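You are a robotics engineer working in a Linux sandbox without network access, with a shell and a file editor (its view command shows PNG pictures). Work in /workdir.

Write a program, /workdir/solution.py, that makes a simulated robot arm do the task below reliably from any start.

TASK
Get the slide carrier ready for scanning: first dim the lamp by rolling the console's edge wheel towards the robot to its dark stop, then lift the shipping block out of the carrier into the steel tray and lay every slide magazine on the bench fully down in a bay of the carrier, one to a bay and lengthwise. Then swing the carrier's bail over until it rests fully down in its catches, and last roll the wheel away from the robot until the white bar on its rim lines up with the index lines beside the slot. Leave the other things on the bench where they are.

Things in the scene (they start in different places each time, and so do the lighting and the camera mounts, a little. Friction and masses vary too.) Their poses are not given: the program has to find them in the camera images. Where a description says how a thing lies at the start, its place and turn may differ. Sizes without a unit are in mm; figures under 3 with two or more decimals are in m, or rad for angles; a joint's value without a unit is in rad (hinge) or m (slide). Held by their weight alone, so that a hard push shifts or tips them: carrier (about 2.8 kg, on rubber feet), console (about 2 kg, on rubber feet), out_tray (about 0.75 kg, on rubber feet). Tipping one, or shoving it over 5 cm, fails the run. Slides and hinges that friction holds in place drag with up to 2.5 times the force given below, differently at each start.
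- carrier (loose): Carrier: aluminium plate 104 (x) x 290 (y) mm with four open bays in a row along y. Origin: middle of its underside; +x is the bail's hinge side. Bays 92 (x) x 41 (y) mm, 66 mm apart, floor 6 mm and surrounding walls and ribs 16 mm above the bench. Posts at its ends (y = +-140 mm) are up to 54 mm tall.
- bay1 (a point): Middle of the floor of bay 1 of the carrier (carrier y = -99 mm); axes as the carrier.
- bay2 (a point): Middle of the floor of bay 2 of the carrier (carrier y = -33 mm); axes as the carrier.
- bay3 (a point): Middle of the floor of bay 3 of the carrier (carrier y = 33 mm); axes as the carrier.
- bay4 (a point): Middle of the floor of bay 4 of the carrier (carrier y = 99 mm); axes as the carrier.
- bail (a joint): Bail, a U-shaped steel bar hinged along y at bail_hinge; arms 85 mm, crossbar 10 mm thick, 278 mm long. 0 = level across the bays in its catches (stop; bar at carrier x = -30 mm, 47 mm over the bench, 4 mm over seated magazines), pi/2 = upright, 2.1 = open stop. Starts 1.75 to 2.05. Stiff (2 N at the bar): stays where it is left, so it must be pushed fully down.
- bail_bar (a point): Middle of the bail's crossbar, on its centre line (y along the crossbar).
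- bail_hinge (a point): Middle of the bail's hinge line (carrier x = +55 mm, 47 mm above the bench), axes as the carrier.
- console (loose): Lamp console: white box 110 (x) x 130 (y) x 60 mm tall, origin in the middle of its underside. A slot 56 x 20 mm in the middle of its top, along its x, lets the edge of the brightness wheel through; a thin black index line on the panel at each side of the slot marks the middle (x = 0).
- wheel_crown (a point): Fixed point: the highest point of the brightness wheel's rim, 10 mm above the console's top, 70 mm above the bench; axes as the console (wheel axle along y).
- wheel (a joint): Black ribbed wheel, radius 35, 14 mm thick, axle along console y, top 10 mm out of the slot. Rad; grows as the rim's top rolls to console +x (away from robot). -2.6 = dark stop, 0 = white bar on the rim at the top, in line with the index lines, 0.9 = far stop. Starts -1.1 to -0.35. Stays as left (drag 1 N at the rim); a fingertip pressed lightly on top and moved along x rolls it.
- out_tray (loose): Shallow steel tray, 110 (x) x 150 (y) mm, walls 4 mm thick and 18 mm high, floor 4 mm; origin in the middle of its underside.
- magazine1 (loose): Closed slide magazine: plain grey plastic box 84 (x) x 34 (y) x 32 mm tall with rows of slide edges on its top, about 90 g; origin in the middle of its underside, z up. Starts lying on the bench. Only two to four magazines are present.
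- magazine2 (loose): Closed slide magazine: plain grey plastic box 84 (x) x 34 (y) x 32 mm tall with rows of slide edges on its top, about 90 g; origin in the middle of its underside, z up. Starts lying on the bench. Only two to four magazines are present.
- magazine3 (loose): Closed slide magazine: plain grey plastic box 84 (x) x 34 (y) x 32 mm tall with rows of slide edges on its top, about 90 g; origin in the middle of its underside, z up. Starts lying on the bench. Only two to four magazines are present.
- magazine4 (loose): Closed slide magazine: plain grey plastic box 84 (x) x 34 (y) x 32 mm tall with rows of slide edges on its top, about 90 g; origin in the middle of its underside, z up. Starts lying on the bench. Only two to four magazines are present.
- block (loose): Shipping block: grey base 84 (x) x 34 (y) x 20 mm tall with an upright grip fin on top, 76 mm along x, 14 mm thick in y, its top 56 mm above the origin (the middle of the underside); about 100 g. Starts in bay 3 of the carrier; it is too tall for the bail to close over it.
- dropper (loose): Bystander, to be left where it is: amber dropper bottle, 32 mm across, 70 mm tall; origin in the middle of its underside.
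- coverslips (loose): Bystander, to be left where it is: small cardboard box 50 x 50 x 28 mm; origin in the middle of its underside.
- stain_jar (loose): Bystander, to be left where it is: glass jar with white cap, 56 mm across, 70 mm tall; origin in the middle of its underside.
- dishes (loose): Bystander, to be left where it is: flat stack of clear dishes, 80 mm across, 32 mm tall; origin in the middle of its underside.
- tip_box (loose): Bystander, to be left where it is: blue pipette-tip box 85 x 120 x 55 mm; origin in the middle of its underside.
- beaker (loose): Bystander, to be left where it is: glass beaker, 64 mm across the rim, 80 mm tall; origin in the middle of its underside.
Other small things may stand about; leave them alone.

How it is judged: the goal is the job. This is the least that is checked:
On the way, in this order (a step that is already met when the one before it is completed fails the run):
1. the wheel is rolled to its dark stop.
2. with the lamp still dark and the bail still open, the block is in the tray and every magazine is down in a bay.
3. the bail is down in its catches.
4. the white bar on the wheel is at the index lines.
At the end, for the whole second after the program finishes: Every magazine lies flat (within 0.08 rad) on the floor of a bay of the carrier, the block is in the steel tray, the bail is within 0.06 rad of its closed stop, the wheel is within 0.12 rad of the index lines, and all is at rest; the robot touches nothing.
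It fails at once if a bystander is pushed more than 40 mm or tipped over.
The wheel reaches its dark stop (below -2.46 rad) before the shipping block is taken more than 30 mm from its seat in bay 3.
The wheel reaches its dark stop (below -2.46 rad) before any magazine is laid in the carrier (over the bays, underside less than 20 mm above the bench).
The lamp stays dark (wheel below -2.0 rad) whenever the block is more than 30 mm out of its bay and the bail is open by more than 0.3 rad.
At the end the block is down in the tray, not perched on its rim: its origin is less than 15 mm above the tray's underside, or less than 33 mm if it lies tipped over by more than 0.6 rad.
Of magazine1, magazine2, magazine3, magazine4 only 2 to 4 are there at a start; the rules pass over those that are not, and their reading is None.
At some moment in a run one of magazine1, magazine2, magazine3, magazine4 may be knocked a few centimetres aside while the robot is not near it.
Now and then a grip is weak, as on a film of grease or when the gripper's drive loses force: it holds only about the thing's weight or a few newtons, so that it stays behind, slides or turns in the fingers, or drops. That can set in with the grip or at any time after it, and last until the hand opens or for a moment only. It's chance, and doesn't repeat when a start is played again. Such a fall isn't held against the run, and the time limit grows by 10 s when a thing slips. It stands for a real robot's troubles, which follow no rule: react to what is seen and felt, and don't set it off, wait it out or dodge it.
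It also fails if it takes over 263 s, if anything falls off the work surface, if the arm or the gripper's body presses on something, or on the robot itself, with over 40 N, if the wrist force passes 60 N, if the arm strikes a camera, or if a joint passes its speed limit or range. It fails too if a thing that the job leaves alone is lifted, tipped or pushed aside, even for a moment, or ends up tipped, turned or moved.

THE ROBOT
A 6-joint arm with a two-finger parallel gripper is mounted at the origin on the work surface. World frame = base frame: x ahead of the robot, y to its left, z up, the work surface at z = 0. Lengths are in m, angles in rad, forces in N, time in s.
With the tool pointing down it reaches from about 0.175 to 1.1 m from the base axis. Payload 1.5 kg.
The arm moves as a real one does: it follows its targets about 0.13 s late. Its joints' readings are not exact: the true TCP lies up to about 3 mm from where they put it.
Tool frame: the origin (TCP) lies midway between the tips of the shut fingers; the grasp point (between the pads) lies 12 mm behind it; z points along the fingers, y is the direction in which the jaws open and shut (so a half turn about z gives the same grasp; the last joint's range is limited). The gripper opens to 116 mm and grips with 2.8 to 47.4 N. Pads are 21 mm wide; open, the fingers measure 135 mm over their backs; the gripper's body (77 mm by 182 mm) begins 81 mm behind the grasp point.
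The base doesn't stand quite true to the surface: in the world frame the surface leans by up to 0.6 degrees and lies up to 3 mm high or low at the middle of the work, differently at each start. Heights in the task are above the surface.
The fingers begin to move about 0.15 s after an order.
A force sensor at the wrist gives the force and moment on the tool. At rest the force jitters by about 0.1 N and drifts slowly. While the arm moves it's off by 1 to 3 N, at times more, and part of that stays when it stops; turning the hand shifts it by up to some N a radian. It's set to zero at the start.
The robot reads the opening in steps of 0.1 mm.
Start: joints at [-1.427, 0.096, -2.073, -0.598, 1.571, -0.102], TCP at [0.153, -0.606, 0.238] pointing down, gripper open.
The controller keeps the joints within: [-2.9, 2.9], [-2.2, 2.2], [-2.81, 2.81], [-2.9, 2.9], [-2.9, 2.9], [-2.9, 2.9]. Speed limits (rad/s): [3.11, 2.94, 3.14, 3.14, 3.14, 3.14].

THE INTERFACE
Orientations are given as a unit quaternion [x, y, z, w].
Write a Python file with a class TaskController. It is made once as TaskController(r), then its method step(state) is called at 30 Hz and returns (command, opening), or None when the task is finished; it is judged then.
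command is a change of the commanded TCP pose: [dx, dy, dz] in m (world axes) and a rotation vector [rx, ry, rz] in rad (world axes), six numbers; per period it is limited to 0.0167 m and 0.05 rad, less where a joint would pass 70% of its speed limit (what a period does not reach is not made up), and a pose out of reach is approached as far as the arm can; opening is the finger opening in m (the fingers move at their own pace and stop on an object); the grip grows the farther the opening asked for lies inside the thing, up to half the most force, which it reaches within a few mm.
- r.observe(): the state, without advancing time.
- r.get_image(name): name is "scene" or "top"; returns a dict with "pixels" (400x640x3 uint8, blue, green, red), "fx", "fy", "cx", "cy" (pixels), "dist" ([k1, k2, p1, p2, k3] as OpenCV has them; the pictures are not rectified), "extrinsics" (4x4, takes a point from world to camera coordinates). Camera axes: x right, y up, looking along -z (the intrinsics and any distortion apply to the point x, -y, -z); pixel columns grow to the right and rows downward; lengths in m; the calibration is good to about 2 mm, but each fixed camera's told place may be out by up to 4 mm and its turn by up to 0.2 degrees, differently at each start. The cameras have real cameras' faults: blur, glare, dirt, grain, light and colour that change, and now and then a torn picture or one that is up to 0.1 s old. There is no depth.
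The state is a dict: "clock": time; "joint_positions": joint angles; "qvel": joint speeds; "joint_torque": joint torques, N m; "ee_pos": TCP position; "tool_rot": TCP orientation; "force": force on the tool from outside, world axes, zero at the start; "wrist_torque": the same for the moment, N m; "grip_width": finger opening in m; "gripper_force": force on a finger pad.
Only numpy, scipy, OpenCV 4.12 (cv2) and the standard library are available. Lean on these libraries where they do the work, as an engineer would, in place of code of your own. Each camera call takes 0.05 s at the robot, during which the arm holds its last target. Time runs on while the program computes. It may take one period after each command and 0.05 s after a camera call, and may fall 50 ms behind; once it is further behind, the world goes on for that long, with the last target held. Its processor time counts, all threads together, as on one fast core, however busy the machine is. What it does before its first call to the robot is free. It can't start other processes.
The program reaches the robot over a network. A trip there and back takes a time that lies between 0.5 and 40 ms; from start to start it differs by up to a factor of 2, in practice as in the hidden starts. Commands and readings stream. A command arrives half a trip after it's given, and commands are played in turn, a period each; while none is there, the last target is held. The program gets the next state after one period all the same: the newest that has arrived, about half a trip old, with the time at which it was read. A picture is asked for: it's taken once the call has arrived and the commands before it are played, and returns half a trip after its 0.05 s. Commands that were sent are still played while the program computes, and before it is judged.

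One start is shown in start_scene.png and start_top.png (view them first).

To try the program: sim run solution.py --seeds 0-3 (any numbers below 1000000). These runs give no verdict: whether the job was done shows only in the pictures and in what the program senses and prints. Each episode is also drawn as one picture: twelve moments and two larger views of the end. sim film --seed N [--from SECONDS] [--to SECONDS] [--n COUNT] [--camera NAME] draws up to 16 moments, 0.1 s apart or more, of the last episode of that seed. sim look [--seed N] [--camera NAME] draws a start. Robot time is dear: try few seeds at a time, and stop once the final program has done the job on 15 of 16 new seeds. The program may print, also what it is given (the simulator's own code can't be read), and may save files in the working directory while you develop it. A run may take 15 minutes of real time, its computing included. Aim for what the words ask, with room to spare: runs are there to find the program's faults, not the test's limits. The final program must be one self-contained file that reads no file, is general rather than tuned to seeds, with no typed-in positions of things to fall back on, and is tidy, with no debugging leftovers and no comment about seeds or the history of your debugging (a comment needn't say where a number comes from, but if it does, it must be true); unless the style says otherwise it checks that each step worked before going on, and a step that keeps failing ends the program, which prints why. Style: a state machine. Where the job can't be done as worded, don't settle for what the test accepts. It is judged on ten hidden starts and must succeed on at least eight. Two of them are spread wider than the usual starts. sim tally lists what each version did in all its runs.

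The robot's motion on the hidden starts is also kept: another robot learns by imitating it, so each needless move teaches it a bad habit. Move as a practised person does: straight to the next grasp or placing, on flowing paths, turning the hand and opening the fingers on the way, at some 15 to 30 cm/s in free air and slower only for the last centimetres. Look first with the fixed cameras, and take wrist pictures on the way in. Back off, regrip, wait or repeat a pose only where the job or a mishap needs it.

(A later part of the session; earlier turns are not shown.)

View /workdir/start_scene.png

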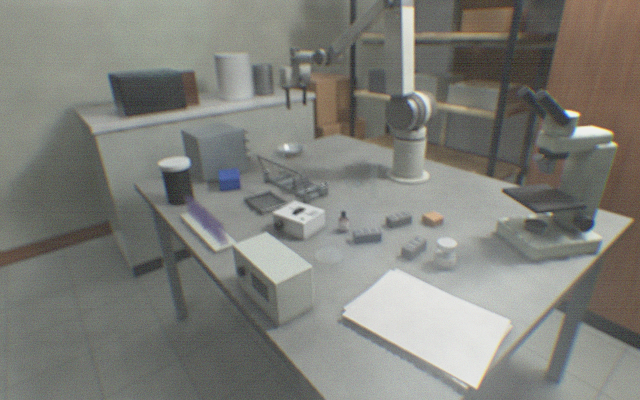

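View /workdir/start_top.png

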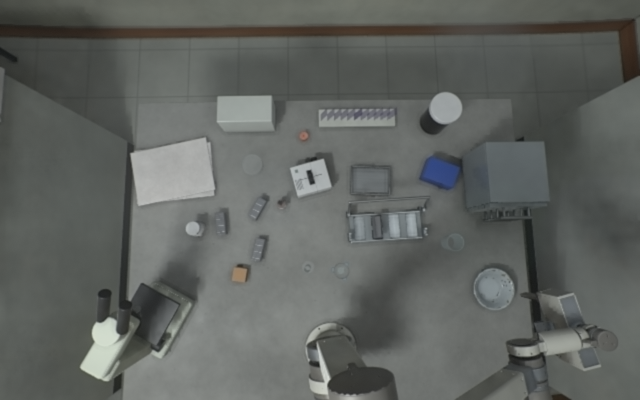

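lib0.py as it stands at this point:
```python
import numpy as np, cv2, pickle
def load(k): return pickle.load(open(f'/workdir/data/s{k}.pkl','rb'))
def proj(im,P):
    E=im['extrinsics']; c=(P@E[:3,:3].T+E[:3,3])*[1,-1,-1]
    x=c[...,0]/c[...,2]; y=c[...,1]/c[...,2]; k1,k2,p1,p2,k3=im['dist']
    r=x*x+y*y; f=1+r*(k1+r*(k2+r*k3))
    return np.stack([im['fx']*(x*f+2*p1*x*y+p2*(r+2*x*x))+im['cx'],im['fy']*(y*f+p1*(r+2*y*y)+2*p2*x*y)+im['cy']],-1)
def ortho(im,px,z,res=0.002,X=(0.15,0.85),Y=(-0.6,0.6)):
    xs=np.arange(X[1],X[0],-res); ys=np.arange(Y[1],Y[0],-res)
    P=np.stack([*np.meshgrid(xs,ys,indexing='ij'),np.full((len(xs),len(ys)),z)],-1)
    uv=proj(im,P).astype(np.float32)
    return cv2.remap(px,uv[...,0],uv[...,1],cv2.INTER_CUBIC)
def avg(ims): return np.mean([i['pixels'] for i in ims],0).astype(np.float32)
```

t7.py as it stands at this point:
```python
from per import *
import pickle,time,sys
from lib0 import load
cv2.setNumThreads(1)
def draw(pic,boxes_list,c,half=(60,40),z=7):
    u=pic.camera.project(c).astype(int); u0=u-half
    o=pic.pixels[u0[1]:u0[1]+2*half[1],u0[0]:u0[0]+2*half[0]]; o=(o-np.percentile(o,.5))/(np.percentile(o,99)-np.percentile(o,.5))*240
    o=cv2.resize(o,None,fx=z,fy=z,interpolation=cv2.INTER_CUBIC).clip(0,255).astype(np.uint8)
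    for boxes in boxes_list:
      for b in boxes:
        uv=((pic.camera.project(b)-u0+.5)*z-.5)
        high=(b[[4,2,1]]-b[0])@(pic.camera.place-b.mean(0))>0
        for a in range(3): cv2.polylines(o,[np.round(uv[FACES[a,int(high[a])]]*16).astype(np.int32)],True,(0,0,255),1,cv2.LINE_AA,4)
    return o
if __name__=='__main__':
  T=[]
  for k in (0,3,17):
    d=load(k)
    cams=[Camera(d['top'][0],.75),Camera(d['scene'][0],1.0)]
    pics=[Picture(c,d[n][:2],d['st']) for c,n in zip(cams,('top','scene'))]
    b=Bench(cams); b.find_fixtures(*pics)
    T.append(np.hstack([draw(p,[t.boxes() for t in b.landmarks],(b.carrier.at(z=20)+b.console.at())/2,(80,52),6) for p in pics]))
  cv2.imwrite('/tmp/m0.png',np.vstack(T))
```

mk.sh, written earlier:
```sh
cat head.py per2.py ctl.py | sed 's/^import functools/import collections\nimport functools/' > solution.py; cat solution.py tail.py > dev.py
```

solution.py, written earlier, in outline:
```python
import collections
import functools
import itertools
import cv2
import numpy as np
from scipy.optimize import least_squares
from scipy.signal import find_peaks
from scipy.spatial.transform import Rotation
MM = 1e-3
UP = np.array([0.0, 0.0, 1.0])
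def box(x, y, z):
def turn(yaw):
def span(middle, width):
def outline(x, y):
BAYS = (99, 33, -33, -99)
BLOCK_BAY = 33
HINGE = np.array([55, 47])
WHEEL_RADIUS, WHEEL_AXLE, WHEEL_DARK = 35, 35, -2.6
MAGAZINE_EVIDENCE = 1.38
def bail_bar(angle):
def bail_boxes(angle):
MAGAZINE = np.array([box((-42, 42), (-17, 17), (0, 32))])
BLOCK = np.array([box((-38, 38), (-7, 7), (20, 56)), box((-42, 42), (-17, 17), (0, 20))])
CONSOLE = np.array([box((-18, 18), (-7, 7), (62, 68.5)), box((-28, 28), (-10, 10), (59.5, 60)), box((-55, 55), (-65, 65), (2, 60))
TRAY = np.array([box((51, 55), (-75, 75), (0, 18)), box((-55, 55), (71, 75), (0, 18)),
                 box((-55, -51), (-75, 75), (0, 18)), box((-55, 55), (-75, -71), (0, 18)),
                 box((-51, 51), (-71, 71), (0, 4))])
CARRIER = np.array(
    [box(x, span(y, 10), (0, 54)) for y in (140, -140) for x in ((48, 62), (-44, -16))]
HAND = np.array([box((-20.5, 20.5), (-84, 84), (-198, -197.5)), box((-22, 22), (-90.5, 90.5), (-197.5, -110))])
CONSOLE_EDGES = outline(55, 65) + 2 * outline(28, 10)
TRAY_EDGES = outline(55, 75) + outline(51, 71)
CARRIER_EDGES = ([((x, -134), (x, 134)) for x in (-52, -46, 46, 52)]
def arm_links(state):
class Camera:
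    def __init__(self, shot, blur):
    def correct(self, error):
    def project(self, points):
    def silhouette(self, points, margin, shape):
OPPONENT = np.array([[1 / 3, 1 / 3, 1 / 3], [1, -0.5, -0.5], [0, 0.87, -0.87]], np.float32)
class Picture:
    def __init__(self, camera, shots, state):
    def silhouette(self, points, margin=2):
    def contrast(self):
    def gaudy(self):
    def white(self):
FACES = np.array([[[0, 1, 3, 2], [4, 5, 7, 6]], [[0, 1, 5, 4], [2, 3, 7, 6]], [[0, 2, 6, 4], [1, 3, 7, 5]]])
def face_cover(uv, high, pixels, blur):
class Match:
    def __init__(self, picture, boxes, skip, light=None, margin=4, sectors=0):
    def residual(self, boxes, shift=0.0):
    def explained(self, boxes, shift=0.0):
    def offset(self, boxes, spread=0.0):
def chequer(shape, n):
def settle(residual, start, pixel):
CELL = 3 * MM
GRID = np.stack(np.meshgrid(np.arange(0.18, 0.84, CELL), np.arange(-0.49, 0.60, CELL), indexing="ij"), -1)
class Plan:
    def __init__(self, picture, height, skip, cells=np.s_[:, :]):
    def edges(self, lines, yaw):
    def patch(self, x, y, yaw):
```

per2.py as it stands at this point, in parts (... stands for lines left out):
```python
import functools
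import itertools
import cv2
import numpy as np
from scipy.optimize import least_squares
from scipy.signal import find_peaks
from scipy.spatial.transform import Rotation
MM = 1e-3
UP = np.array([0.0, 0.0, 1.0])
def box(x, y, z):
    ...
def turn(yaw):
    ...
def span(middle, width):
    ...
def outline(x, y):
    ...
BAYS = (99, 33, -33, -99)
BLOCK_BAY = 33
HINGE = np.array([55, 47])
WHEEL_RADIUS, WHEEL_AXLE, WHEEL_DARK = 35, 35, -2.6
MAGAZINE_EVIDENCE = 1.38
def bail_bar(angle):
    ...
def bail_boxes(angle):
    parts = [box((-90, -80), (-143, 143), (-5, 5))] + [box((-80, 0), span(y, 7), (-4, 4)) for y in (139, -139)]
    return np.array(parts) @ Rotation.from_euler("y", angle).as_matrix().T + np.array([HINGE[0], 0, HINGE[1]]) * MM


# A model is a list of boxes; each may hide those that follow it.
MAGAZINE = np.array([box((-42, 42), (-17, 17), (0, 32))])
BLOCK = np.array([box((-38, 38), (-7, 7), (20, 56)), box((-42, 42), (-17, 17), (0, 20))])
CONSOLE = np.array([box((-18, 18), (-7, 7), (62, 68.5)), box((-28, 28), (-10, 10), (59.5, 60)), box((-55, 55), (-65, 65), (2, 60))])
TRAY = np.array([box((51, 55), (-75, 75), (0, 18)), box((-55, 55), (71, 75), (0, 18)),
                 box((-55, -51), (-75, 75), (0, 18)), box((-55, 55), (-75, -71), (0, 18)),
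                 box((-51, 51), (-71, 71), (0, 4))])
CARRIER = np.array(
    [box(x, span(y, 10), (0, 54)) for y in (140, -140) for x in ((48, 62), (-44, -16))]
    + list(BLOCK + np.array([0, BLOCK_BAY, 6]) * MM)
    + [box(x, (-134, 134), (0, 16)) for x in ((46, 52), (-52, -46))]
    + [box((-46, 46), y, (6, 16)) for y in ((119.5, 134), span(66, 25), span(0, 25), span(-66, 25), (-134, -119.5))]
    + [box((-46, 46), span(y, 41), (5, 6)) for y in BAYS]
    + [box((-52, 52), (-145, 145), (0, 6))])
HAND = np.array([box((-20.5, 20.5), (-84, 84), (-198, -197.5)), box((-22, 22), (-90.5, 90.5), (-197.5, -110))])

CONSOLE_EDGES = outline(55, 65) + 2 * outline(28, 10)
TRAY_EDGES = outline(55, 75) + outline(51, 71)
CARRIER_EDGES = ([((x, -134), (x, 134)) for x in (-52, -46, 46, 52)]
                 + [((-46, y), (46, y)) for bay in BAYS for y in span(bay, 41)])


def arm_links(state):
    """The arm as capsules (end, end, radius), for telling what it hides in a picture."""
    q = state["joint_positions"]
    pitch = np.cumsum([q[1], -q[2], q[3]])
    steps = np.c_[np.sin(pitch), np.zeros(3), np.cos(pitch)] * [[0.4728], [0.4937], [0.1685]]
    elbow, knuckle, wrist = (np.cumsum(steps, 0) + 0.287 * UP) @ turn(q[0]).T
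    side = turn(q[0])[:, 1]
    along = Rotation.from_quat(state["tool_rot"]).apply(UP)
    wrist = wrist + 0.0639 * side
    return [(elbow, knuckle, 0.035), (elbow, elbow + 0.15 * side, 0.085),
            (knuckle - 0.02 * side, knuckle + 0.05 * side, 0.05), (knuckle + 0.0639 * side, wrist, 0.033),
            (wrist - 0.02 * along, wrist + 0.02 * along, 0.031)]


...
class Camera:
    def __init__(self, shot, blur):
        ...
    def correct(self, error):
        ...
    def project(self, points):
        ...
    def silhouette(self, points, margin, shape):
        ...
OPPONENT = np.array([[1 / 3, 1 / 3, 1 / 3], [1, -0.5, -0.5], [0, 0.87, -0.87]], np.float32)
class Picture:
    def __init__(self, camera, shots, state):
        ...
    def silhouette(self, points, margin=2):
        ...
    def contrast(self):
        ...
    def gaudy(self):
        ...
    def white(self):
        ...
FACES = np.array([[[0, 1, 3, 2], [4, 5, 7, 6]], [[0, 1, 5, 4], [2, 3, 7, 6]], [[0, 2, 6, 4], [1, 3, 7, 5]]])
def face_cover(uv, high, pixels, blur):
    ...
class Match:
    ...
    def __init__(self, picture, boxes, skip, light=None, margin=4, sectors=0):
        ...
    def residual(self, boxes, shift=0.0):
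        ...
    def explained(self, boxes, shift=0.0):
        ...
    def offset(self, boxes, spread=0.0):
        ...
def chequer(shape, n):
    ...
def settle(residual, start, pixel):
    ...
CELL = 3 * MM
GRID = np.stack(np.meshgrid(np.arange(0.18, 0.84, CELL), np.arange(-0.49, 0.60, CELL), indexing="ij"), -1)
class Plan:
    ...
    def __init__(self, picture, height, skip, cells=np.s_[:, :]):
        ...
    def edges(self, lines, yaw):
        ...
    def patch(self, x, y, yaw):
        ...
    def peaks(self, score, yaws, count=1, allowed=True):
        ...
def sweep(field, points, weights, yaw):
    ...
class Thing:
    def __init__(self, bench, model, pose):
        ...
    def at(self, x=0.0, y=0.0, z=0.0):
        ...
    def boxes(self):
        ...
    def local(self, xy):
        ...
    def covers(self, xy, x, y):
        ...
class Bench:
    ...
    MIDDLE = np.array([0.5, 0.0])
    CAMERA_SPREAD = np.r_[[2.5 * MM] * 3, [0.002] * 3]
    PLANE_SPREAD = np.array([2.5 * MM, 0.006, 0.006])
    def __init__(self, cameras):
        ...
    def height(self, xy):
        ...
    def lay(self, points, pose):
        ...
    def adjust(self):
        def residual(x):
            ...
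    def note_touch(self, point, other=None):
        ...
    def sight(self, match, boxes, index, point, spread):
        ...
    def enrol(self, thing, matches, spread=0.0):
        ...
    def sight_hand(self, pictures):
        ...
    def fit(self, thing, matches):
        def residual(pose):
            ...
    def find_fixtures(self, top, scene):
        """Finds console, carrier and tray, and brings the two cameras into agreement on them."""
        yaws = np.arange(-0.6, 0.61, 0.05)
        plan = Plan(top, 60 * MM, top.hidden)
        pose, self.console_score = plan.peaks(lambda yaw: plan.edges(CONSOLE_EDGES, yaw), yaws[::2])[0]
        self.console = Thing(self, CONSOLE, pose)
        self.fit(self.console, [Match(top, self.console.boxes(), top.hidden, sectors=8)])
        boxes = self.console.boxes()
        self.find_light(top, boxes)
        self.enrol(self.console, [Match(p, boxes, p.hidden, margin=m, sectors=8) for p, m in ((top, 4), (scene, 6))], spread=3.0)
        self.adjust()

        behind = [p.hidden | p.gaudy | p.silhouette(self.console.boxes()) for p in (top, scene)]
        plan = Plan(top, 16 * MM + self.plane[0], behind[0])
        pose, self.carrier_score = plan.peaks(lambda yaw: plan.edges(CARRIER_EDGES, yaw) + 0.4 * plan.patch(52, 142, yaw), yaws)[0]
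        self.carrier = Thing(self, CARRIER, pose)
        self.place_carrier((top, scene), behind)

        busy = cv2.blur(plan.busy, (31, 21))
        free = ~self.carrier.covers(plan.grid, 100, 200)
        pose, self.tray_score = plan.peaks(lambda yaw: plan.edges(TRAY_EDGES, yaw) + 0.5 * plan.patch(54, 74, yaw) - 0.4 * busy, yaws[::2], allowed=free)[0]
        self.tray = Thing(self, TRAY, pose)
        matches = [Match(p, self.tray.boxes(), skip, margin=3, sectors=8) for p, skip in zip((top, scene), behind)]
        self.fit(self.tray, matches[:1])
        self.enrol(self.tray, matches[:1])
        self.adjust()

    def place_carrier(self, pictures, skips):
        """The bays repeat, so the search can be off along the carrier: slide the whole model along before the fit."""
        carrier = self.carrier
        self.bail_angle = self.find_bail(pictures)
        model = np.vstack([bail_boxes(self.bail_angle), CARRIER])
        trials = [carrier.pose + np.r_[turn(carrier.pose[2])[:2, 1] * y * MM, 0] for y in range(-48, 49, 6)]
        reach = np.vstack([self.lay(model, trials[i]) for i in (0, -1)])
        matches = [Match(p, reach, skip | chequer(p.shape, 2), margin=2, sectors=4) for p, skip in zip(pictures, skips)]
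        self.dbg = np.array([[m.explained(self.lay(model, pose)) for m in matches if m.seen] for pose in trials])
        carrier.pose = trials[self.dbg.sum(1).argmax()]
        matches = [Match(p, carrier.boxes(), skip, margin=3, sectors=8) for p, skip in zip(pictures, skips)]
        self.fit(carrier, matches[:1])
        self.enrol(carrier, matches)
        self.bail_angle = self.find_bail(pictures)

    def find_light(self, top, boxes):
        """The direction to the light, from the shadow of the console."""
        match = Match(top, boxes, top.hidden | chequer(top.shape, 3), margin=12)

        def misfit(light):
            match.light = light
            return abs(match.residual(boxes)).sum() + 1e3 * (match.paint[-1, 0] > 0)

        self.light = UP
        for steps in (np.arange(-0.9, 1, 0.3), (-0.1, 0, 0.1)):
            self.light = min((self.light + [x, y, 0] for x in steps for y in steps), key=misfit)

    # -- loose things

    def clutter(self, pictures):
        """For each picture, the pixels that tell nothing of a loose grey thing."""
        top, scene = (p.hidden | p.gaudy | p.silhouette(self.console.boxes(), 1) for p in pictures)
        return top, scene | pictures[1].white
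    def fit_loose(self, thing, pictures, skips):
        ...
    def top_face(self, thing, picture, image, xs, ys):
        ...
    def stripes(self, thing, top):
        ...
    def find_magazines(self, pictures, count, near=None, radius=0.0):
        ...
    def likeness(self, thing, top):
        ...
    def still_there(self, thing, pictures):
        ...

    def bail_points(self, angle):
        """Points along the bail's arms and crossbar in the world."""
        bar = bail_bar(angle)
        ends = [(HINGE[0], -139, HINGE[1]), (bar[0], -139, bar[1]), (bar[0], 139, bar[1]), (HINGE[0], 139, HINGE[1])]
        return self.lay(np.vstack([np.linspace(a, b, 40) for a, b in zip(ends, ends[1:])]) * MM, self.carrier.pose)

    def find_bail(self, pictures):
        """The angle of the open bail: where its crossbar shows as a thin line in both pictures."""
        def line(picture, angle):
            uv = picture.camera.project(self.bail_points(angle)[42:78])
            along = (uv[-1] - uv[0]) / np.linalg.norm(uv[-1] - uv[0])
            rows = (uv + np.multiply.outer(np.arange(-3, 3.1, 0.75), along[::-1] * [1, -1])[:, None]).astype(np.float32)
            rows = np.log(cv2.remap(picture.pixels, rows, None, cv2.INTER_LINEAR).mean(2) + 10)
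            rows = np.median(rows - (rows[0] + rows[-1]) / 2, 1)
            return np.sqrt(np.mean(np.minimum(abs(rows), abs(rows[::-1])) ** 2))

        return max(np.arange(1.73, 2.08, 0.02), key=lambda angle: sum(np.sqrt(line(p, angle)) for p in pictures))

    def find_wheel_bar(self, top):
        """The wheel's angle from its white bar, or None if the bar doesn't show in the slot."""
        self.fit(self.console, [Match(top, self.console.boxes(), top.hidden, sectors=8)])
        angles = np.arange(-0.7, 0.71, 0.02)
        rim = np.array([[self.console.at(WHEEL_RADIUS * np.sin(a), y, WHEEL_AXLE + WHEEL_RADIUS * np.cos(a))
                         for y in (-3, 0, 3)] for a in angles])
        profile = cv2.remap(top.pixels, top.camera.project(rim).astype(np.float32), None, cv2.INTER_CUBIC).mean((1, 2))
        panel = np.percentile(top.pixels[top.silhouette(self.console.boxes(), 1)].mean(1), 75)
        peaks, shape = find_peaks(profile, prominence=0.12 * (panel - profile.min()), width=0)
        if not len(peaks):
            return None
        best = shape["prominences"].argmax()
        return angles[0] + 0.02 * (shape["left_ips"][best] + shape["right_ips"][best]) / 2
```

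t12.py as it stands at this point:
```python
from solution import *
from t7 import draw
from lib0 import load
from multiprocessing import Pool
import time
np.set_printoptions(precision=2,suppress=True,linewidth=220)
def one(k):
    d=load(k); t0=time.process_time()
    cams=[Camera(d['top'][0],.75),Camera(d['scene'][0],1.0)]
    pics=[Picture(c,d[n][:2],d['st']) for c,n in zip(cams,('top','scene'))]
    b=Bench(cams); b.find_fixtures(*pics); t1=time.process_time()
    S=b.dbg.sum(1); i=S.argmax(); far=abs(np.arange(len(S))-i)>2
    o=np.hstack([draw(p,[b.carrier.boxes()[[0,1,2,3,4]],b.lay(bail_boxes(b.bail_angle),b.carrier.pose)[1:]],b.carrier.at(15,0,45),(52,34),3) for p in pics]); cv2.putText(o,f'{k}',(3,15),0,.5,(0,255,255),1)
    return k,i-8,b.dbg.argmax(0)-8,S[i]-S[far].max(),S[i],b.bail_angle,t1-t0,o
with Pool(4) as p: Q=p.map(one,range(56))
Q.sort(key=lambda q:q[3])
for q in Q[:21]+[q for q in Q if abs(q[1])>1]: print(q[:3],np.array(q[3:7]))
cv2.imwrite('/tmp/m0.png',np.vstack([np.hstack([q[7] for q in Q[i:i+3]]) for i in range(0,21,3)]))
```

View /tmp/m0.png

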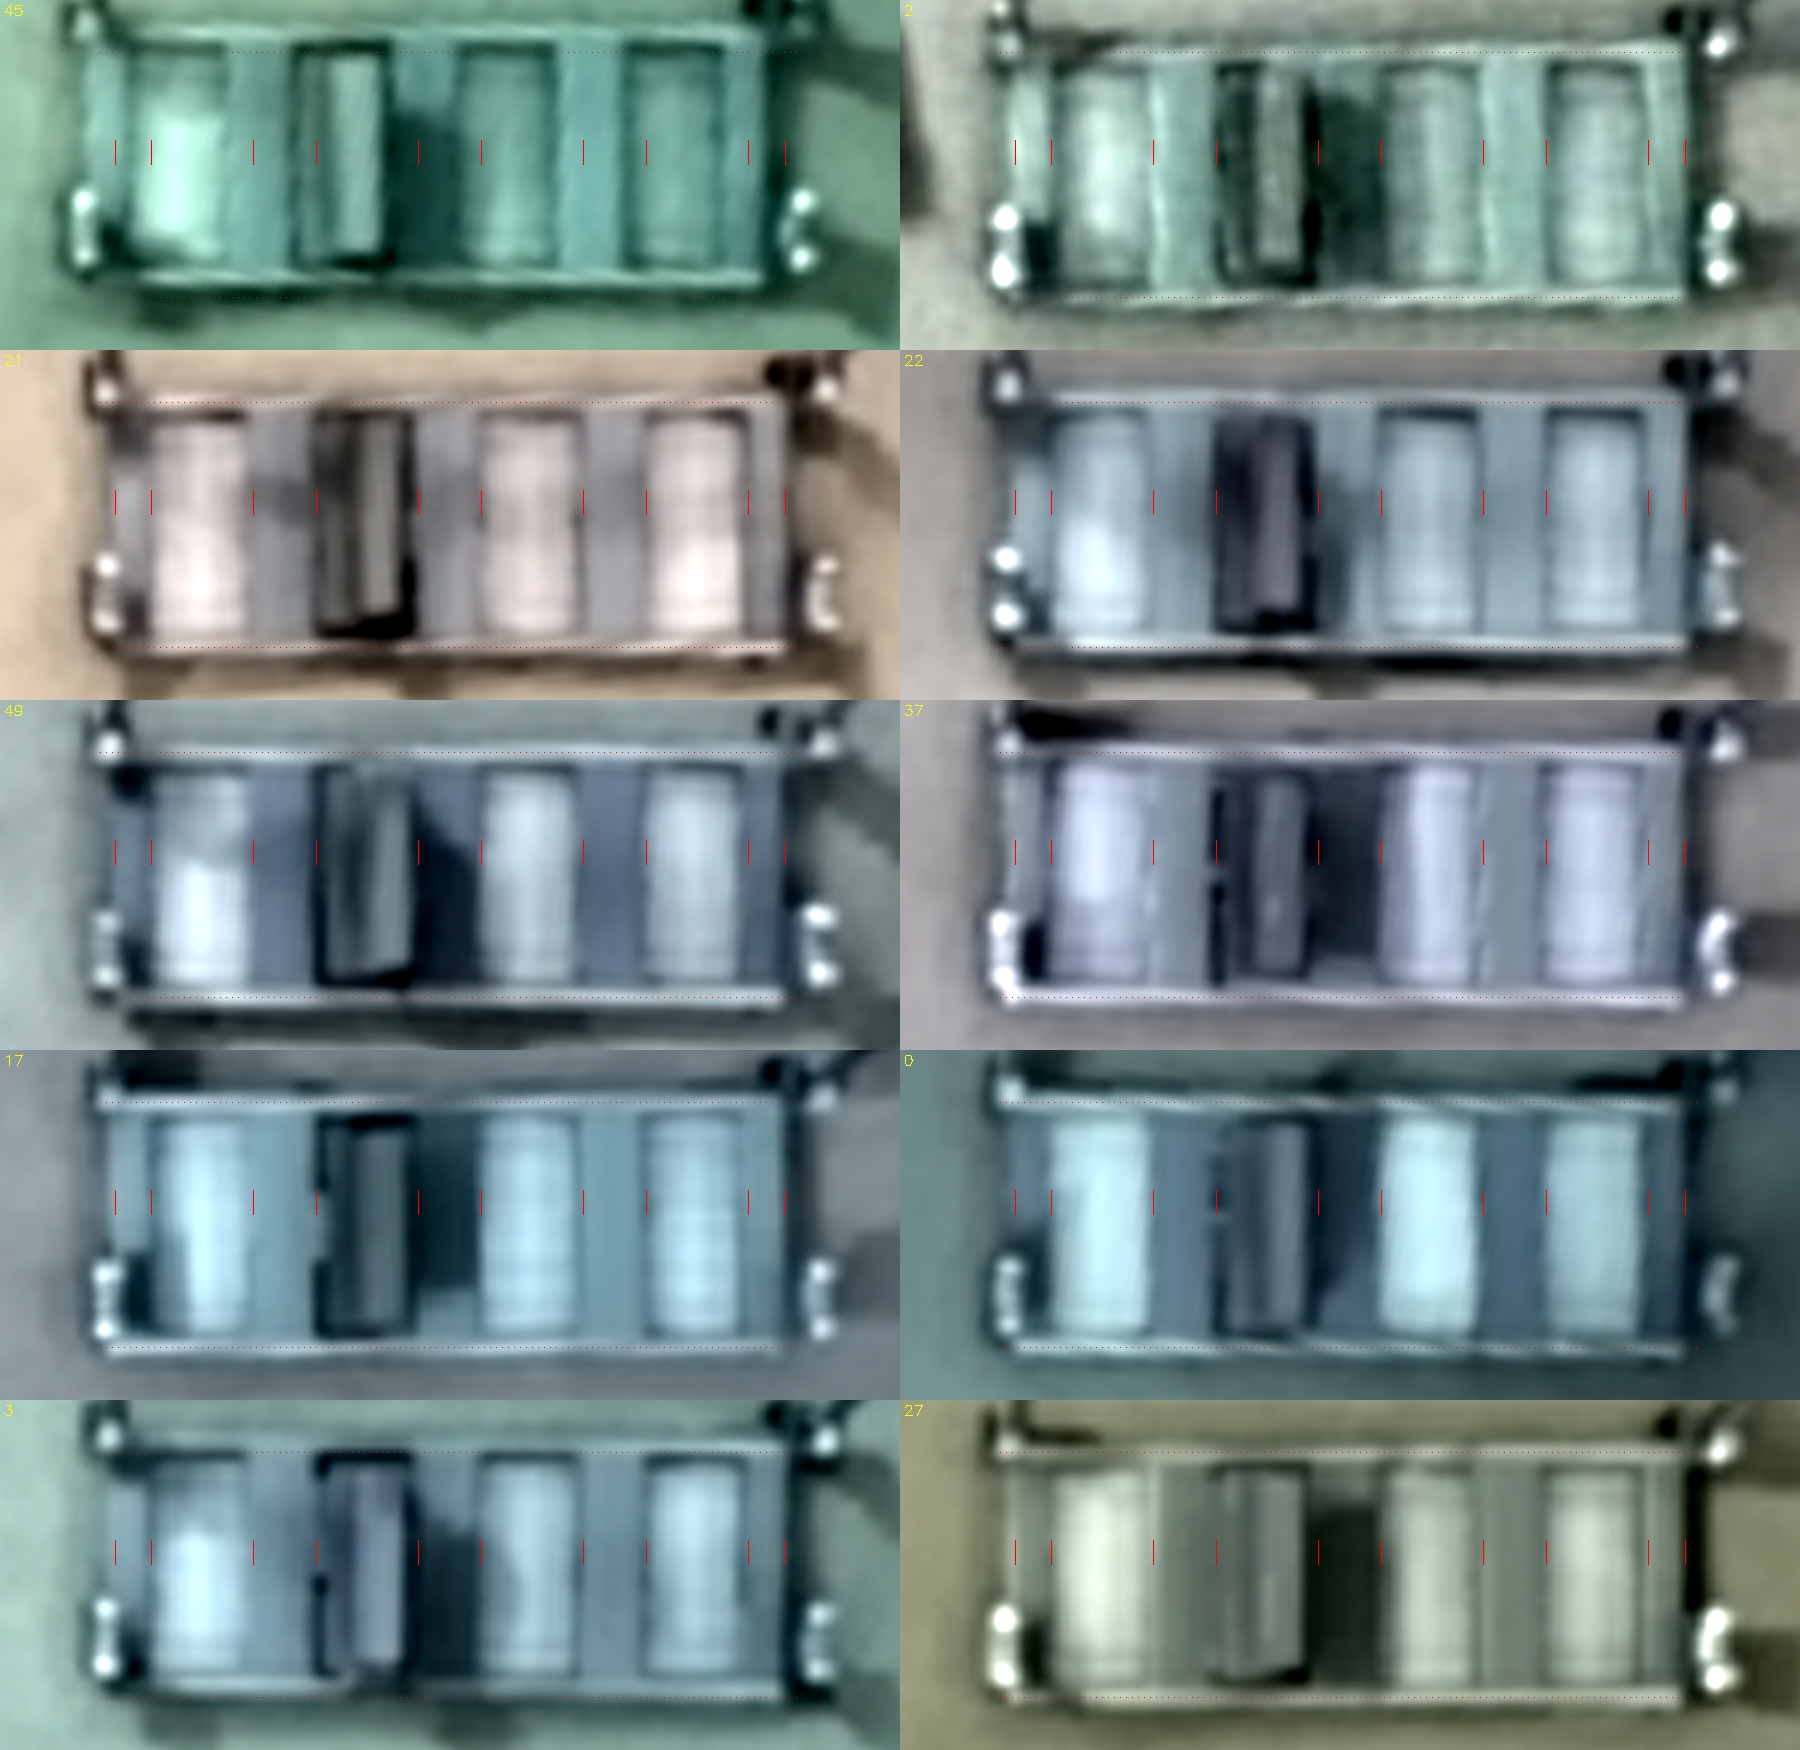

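```bash
cd /workdir; cat > t14.py <<'E'
from solution import *
import solution
from lib0 import load
from multiprocessing import Pool
import sys,pickle
np.set_printoptions(precision=1,suppress=True,linewidth=220)
RAIL=np.array([(x,y,16) for x in(-49,49) for y in range(-125,126,10)])*MM
GL=np.array([(x,y,54) for x in(-41,-19,55) for y in(-140,140)])*MM
def glint(b,top,pose):
    g=np.log(top.pixels.mean(2)+10); hp=cv2.GaussianBlur(g,(0,0),.7)-cv2.GaussianBlur(g,(0,0),2)
    hp=np.tanh(hp/.15); big=cv2.resize(hp,None,fx=3,fy=3,interpolation=cv2.INTER_CUBIC)
    def sc(P):
        W=np.array([b.lay(np.vstack([RAIL,GL]),p) for p in P]); v=cv2.remap(big,((top.camera.project(W)+.5)*3-.5).astype(np.float32),None,1)
        return v[:,:-6].mean(1)+v[:,-6:].mean(1)
    for st,n in((2,6),(.5,3)):
        P=np.array([pose+[x*st*MM,y*st*MM,a*st*.005] for x in range(-n,n+1) for y in range(-n,n+1) for a in range(-2,3)]); S=sc(P); pose=P[S.argmax()]
    return pose,S.max()
C2=np.array([box(span(x,8),span(y,9),(42,54)) for y in(140,-140) for x in(-19,-41)]+[box(x,span(y,10),(0,z)) for y in(140,-140) for x,z in(((48,62),54),((-45,-15),42))]+list(CARRIER[4:]))
def one(k):
    d=load(k)
    cams=[Camera(d['top'][0],.75),Camera(d['scene'][0],1.0)]
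    pics=[Picture(c,d[n][:2],d['st']) for c,n in zip(cams,('top','scene'))]
    b=Bench(cams); b.find_fixtures(*pics); p0=b.carrier.pose.copy()
    p1,s=glint(b,pics[0],p0); out=[p0]
    for model in (CARRIER,C2):
        t=Thing(b,model,p1); b.fit(t,[Match(pics[0],t.boxes(),pics[0].hidden|pics[0].gaudy,margin=3,sectors=8)]); out.append(t.pose)
    return (np.array(out)-p1)*1e3,s
with Pool(4) as p: Q=p.map(one,range(56))
A=np.array([q[0] for q in Q]); print(np.median(A,0),A.std(0),sep='\n')
for k,q in enumerate(Q):
    if np.abs(q[0]-np.median(A,0))[:,:2].max()>1.3: print(k,q[0].ravel(),'%.2f'%q[1])
print(np.sort([q[1] for q in Q])[:6]*100)
E
export OMP_NUM_THREADS=1 OPENBLAS_NUM_THREADS=1; python3 t14.py
```

```text
[[ 0.5 -1.   0. ]
 [ 0.3 -0.8 -1.6]
 [ 0.3 -0.9 -0.8]]
[[1.8 2.3 4.9]
 [0.7 1.6 3.7]
 [0.5 1.6 3.5]]
3 [-3.  -2.   7.5 -1.  -1.9 -7.6 -0.4 -2.1 -5. ] 0.81
5 [ 0.5 -2.5 -2.5  0.3 -2.  -1.5  0.3 -2.2  0.4] 1.13
6 [ 4.  -1.   2.5  0.1 -0.7  0.7  0.1 -0.7  0.7] 1.49
7 [ -1.5   0.  -10.   -1.3  -0.2  -9.5  -1.1  -0.4 -10.4] 1.23
8 [ 0.5  1.   0.   0.6  1.1 -0.   0.6  0.9  0.6] 1.71
9 [ 1.  -2.5 -2.5  0.8 -2.2 -1.9  0.9 -2.5 -0.9] 1.10
12 [ 0.   3.  -5.  -0.3  3.  -4.2 -0.3  2.8 -3.5] 1.42
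13 [ 0.  -3.   0.   0.3 -3.  -0.6  0.3 -3.1  0.3] 1.35
14 [ 0.   1.  -2.5 -0.1  1.  -2.4  0.   1.  -2.5] 1.28
15 [-0.5  0.5 -5.  -0.5  0.4 -4.6 -0.4  0.2 -4. ] 1.58
16 [ 1.   2.5 -5.   1.   2.5 -4.9  0.9  2.3 -4.1] 1.35
18 [ 5.5 -1.  10.   2.  -0.7  9.7  0.7 -0.7  9.6] 1.17
19 [ 0.5  1.5 -2.5  0.5  0.8 -3.4  0.6  1.  -4.6] 1.66
20 [ 0.   1.  -5.   0.   1.  -5.2  0.   0.9 -3.8] 1.64
22 [-2.  -1.5 -2.5 -2.3 -1.4 -2.1 -1.7 -1.7 -6.7] 1.20
25 [-1.5 -1.   5.  -0.5 -1.   4.  -0.2 -1.1  4.2] 1.45
30 [ 0.   1.5 -5.   0.2  1.4 -5.2  0.2  1.2 -4.1] 1.57
33 [ 0.  -3.5  0.   0.1 -3.4 -0.4  0.1 -3.5  0.1] 1.35
36 [-1.  -2.5  0.  -1.  -2.3  1.1 -0.8 -2.3  0.5] 1.53
37 [ 0.5 -3.5  5.   1.1 -3.5  3.6  0.9 -3.5  2.6] 1.29
38 [0.5 0.5 0.  0.4 0.8 0.1 0.5 0.7 0.6] 1.38
39 [ 0.5  1.   0.   0.5  0.7 -0.8  0.5  0.3  0.8] 1.36
45 [ -6.5 -12.    2.5   0.4  -1.5  -1.8   0.4  -2.2   0.2] 0.90
46 [ 6.  -1.  12.5  1.4 -1.  -4.2  1.4 -1.  -3.8] 1.56
48 [ 0.  -3.5  5.   0.2 -3.3  4.2  0.4 -3.7  5.2] 1.32
50 [ 0.5  2.5 -5.   0.3  2.6 -4.4  0.2  2.4 -2.7] 1.70
51 [ 2.  -3.5  7.5  1.3 -3.3  3.9  0.8 -3.3  4.5] 1.17
52 [ 1.   4.5 -5.   0.9  4.4 -4.4  0.8  4.  -2. ] 1.37
53 [-0.5  3.   0.  -0.3  2.8 -0.7 -0.3  2.2  1. ] 1.65
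54 [ 3.   1.  12.5  0.8  0.8  1.   0.7  0.6  1.6] 1.50
55 [ 4.5 -2.5  0.   0.  -1.9 -0.8  0.  -2.  -0.7] 1.58
[ 76.9  80.8  90.   92.8  94.4 106.6]
```

```bash
cd /workdir; python3 - <<'E'
s=open('per2.py').read()
s=s.replace('''    [box(x, span(y, 10), (0, 54)) for y in (140, -140) for x in ((48, 62), (-44, -16))]
''','''    [box(span(x, 8), span(y, 9), (42, 54)) for y in (140, -140) for x in (-19, -41)]
    + [box(x, span(y, 10), (0, z)) for y in (140, -140) for x, z in (((48, 62), 54), ((-45, -15), 42))]
''')
s=s.replace('''

def arm_links''','''# The rounded rails and the tips of the posts catch the light from any side.
CARRIER_RAILS = np.array([(x, y, 16) for x in (-49, 49) for y in range(-125, 126, 10)]) * MM
CARRIER_TIPS = np.array([(x, y, 54) for x in (-41, -19, 55) for y in (-140, 140)]) * MM


def arm_links''',1)
a=s.index("    def place_carrier"); b=s.index("    def find_light")
s=s[:a]+'''    def place_carrier(self, pictures, skips):
        """Bays and rails repeat, so a local fit alone can settle on the wrong ones: slide the whole model
        along the carrier first, then line up its highlights."""
        carrier, top = self.carrier, pictures[0]
        model = np.vstack([bail_boxes(1.9), CARRIER])
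        trials = [np.r_[carrier.at(y=y)[:2], carrier.pose[2]] for y in range(-48, 49, 8)]
        carrier.pose = trials[self.best_drawing([self.lay(model, pose) for pose in trials], pictures, skips)]

        grey = np.log(top.pixels.mean(2) + 10)
        bright = np.tanh((cv2.GaussianBlur(grey, (0, 0), 0.7) - cv2.GaussianBlur(grey, (0, 0), 2)) / 0.15)
        steps = np.array(list(itertools.product(range(-6, 7), range(-7, 8), range(-2, 3)))) * [2 * MM, 2 * MM, 0.01]
        trials, shine = carrier.pose + steps, 0
        for points in (CARRIER_RAILS, CARRIER_TIPS):
            uv = top.camera.project(np.array([self.lay(points, pose) for pose in trials])).astype(np.float32)
            shine = shine + cv2.remap(bright, uv, None, cv2.INTER_CUBIC).mean(1)
        carrier.pose = trials[shine.argmax()]

        matches = [Match(p, carrier.boxes(), skip, margin=3, sectors=8) for p, skip in zip(pictures, skips)]
        self.fit(carrier, matches[:1])
        self.enrol(carrier, matches)

    def best_drawing(self, drawings, pictures, skips):
        """Which of several drawings suits the pictures best."""
        matches = [Match(p, np.vstack(drawings), skip | chequer(p.shape, 2), margin=2, sectors=4)
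                   for p, skip in zip(pictures, skips)]
        return np.argmax([sum(m.explained(boxes) for m in matches if m.seen) for boxes in drawings])

'''+s[b:]
a=s.index("    def find_bail"); b=s.index("    def find_wheel_bar")
s=s[:a]+'''    def find_bail(self, pictures):
        """The angle of the open bail: where its crossbar shows as a thin line in both pictures."""
        def line(picture, angle):
            uv = picture.camera.project(self.bail_points(angle)[41:79])
            along = (uv[-1] - uv[0]) / np.linalg.norm(uv[-1] - uv[0])
            rows = uv + np.multiply.outer([-3, -1.2, 0, 1.2, 3], along[::-1] * [1, -1])[:, None]
            rows = np.log(cv2.remap(picture.pixels, rows.astype(np.float32), None, cv2.INTER_CUBIC).mean(2).clip(0) + 10)
            standing_out = np.median(rows[1:4, None] - rows[[0, 4]], 2)
            return np.sqrt(abs(standing_out).min(1) @ [1, 2, 1] + 0.02)

        angles = np.arange(1.73, 2.08, 0.02)
        self.dbg = np.array([[line(p, a) for p in pictures] for a in angles])
        return angles[self.dbg.sum(1).argmax()]

'''+s[b:]
s=s.replace('''        self.enrol(self.tray, matches[:1])
        self.adjust()
''','''        self.enrol(self.tray, matches[:1])
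        self.adjust()
        self.bail_angle = self.find_bail((top, scene))
''')
open('per2.py','w').write(s)
E
sh mk.sh; cat > t12.py <<'E'
from solution import *
from t7 import draw
from lib0 import load
from multiprocessing import Pool
import time
np.set_printoptions(precision=2,suppress=True,linewidth=220)
def one(k):
    d=load(k); t0=time.process_time()
    cams=[Camera(d['top'][0],.75),Camera(d['scene'][0],1.0)]
    pics=[Picture(c,d[n][:2],d['st']) for c,n in zip(cams,('top','scene'))]
    b=Bench(cams); b.find_fixtures(*pics); t1=time.process_time()
    A=np.arange(1.73,2.08,.02)
    alt=A[b.best_drawing([b.lay(bail_boxes(a),b.carrier.pose) for a in A],pics,[p.hidden|p.gaudy for p in pics])]
    o=np.hstack([draw(p,[b.lay(bail_boxes(b.bail_angle),b.carrier.pose)[1:]],b.carrier.at(55,0,85),(52,26),3) for p in pics]); cv2.putText(o,f'{k} {b.bail_angle:.2f}',(3,15),0,.5,(0,255,255),1)
    r=[c.project(b.landmarks[i].at(z=p[2]*1000))-uv for c,i,p,uv,w in b.sightings if i==1 and c is cams[1]]
    return k,np.r_[b.bail_angle,A[b.dbg.argmax(0)],alt],r,t1-t0,o
with Pool(4) as p: Q=p.map(one,range(56))
Q.sort(key=lambda q:-np.ptp(q[1]))
for q in Q[:24]: print(q[:4])
r=np.array([q[2][0] for q in Q]); print(r.mean(0),r.std(0),abs(r).max(0))
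cv2.imwrite('/tmp/m0.png',np.vstack([np.hstack([q[4] for q in Q[i:i+3]]) for i in range(0,24,3)]))
E
export OMP_NUM_THREADS=1 OPENBLAS_NUM_THREADS=1; python3 t12.py
```

View /tmp/m0.png

```text
(17, array([1.75, 1.95, 1.75, 1.81]), [array([-0.03, -0.04])], 0.5965232190000003)
(41, array([1.93, 1.73, 1.89, 1.85]), [array([-0.06,  0.05])], 0.5648496060000001)
(32, array([2.05, 2.05, 2.01, 1.87]), [array([0.07, 0.05])], 0.5800709150000003)
(9, array([1.93, 1.81, 1.93, 1.97]), [array([ 0.09, -0.01])], 0.689300955)
(1, array([1.87, 1.75, 1.89, 1.83]), [array([ 0.12, -0.04])], 0.6735544509999999)
(4, array([1.91, 1.91, 1.85, 1.97]), [array([ 0.34, -0.01])], 0.691515647)
(7, array([1.95, 2.07, 1.95, 1.95]), [array([-0.03, -0.1 ])], 0.6409560870000002)
(22, array([1.89, 2.01, 1.89, 1.99]), [array([0.02, 0.  ])], 0.5994742209999999)
(50, array([1.97, 2.03, 1.91, 1.97]), [array([0.17, 0.04])], 0.5695679990000002)
(26, array([1.99, 1.95, 2.01, 2.05]), [array([0.5, 0.1])], 0.6052685630000001)
(40, array([2.01, 2.01, 1.91, 1.99]), [array([0.07, 0.09])], 0.6145627560000007)
(42, array([1.97, 1.99, 2.07, 2.03]), [array([-0.07, -0.01])], 0.5562617139999997)
(46, array([2.01, 2.01, 2.01, 1.91]), [array([ 0.12, -0.  ])], 0.5630941370000002)
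(2, array([1.81, 1.75, 1.83, 1.81]), [array([-0.04, -0.13])], 0.7498944999999999)
(5, array([1.97, 1.95, 1.99, 1.91]), [array([ 0.29, -0.05])], 0.659590183)
(15, array([1.99, 2.01, 2.07, 1.99]), [array([ 0.04, -0.1 ])], 0.6281157709999998)
(21, array([1.83, 1.83, 1.85, 1.91]), [array([0.01, 0.06])], 0.6270249799999998)
(27, array([1.81, 1.81, 1.83, 1.75]), [array([-0.02, -0.09])], 0.612762805)
(28, array([1.91, 1.91, 1.91, 1.83]), [array([-0.15,  0.1 ])], 0.6497131600000001)
(31, array([1.95, 1.91, 1.95, 1.99]), [array([ 0.19, -0.01])], 0.6631065950000004)
(36, array([1.89, 1.89, 1.85, 1.93]), [array([0.14, 0.07])], 0.5862302859999993)
(49, array([1.87, 1.85, 1.89, 1.81]), [array([ 0.18, -0.  ])], 0.5853028150000013)
(8, array([1.83, 1.83, 1.77, 1.81]), [array([0.01, 0.13])], 0.7218250380000001)
(14, array([1.83, 1.83, 1.85, 1.89]), [array([ 0.11, -0.01])], 0.604364342)
[0.06 0.01] [0.13 0.07] [0.5 0.2]
```

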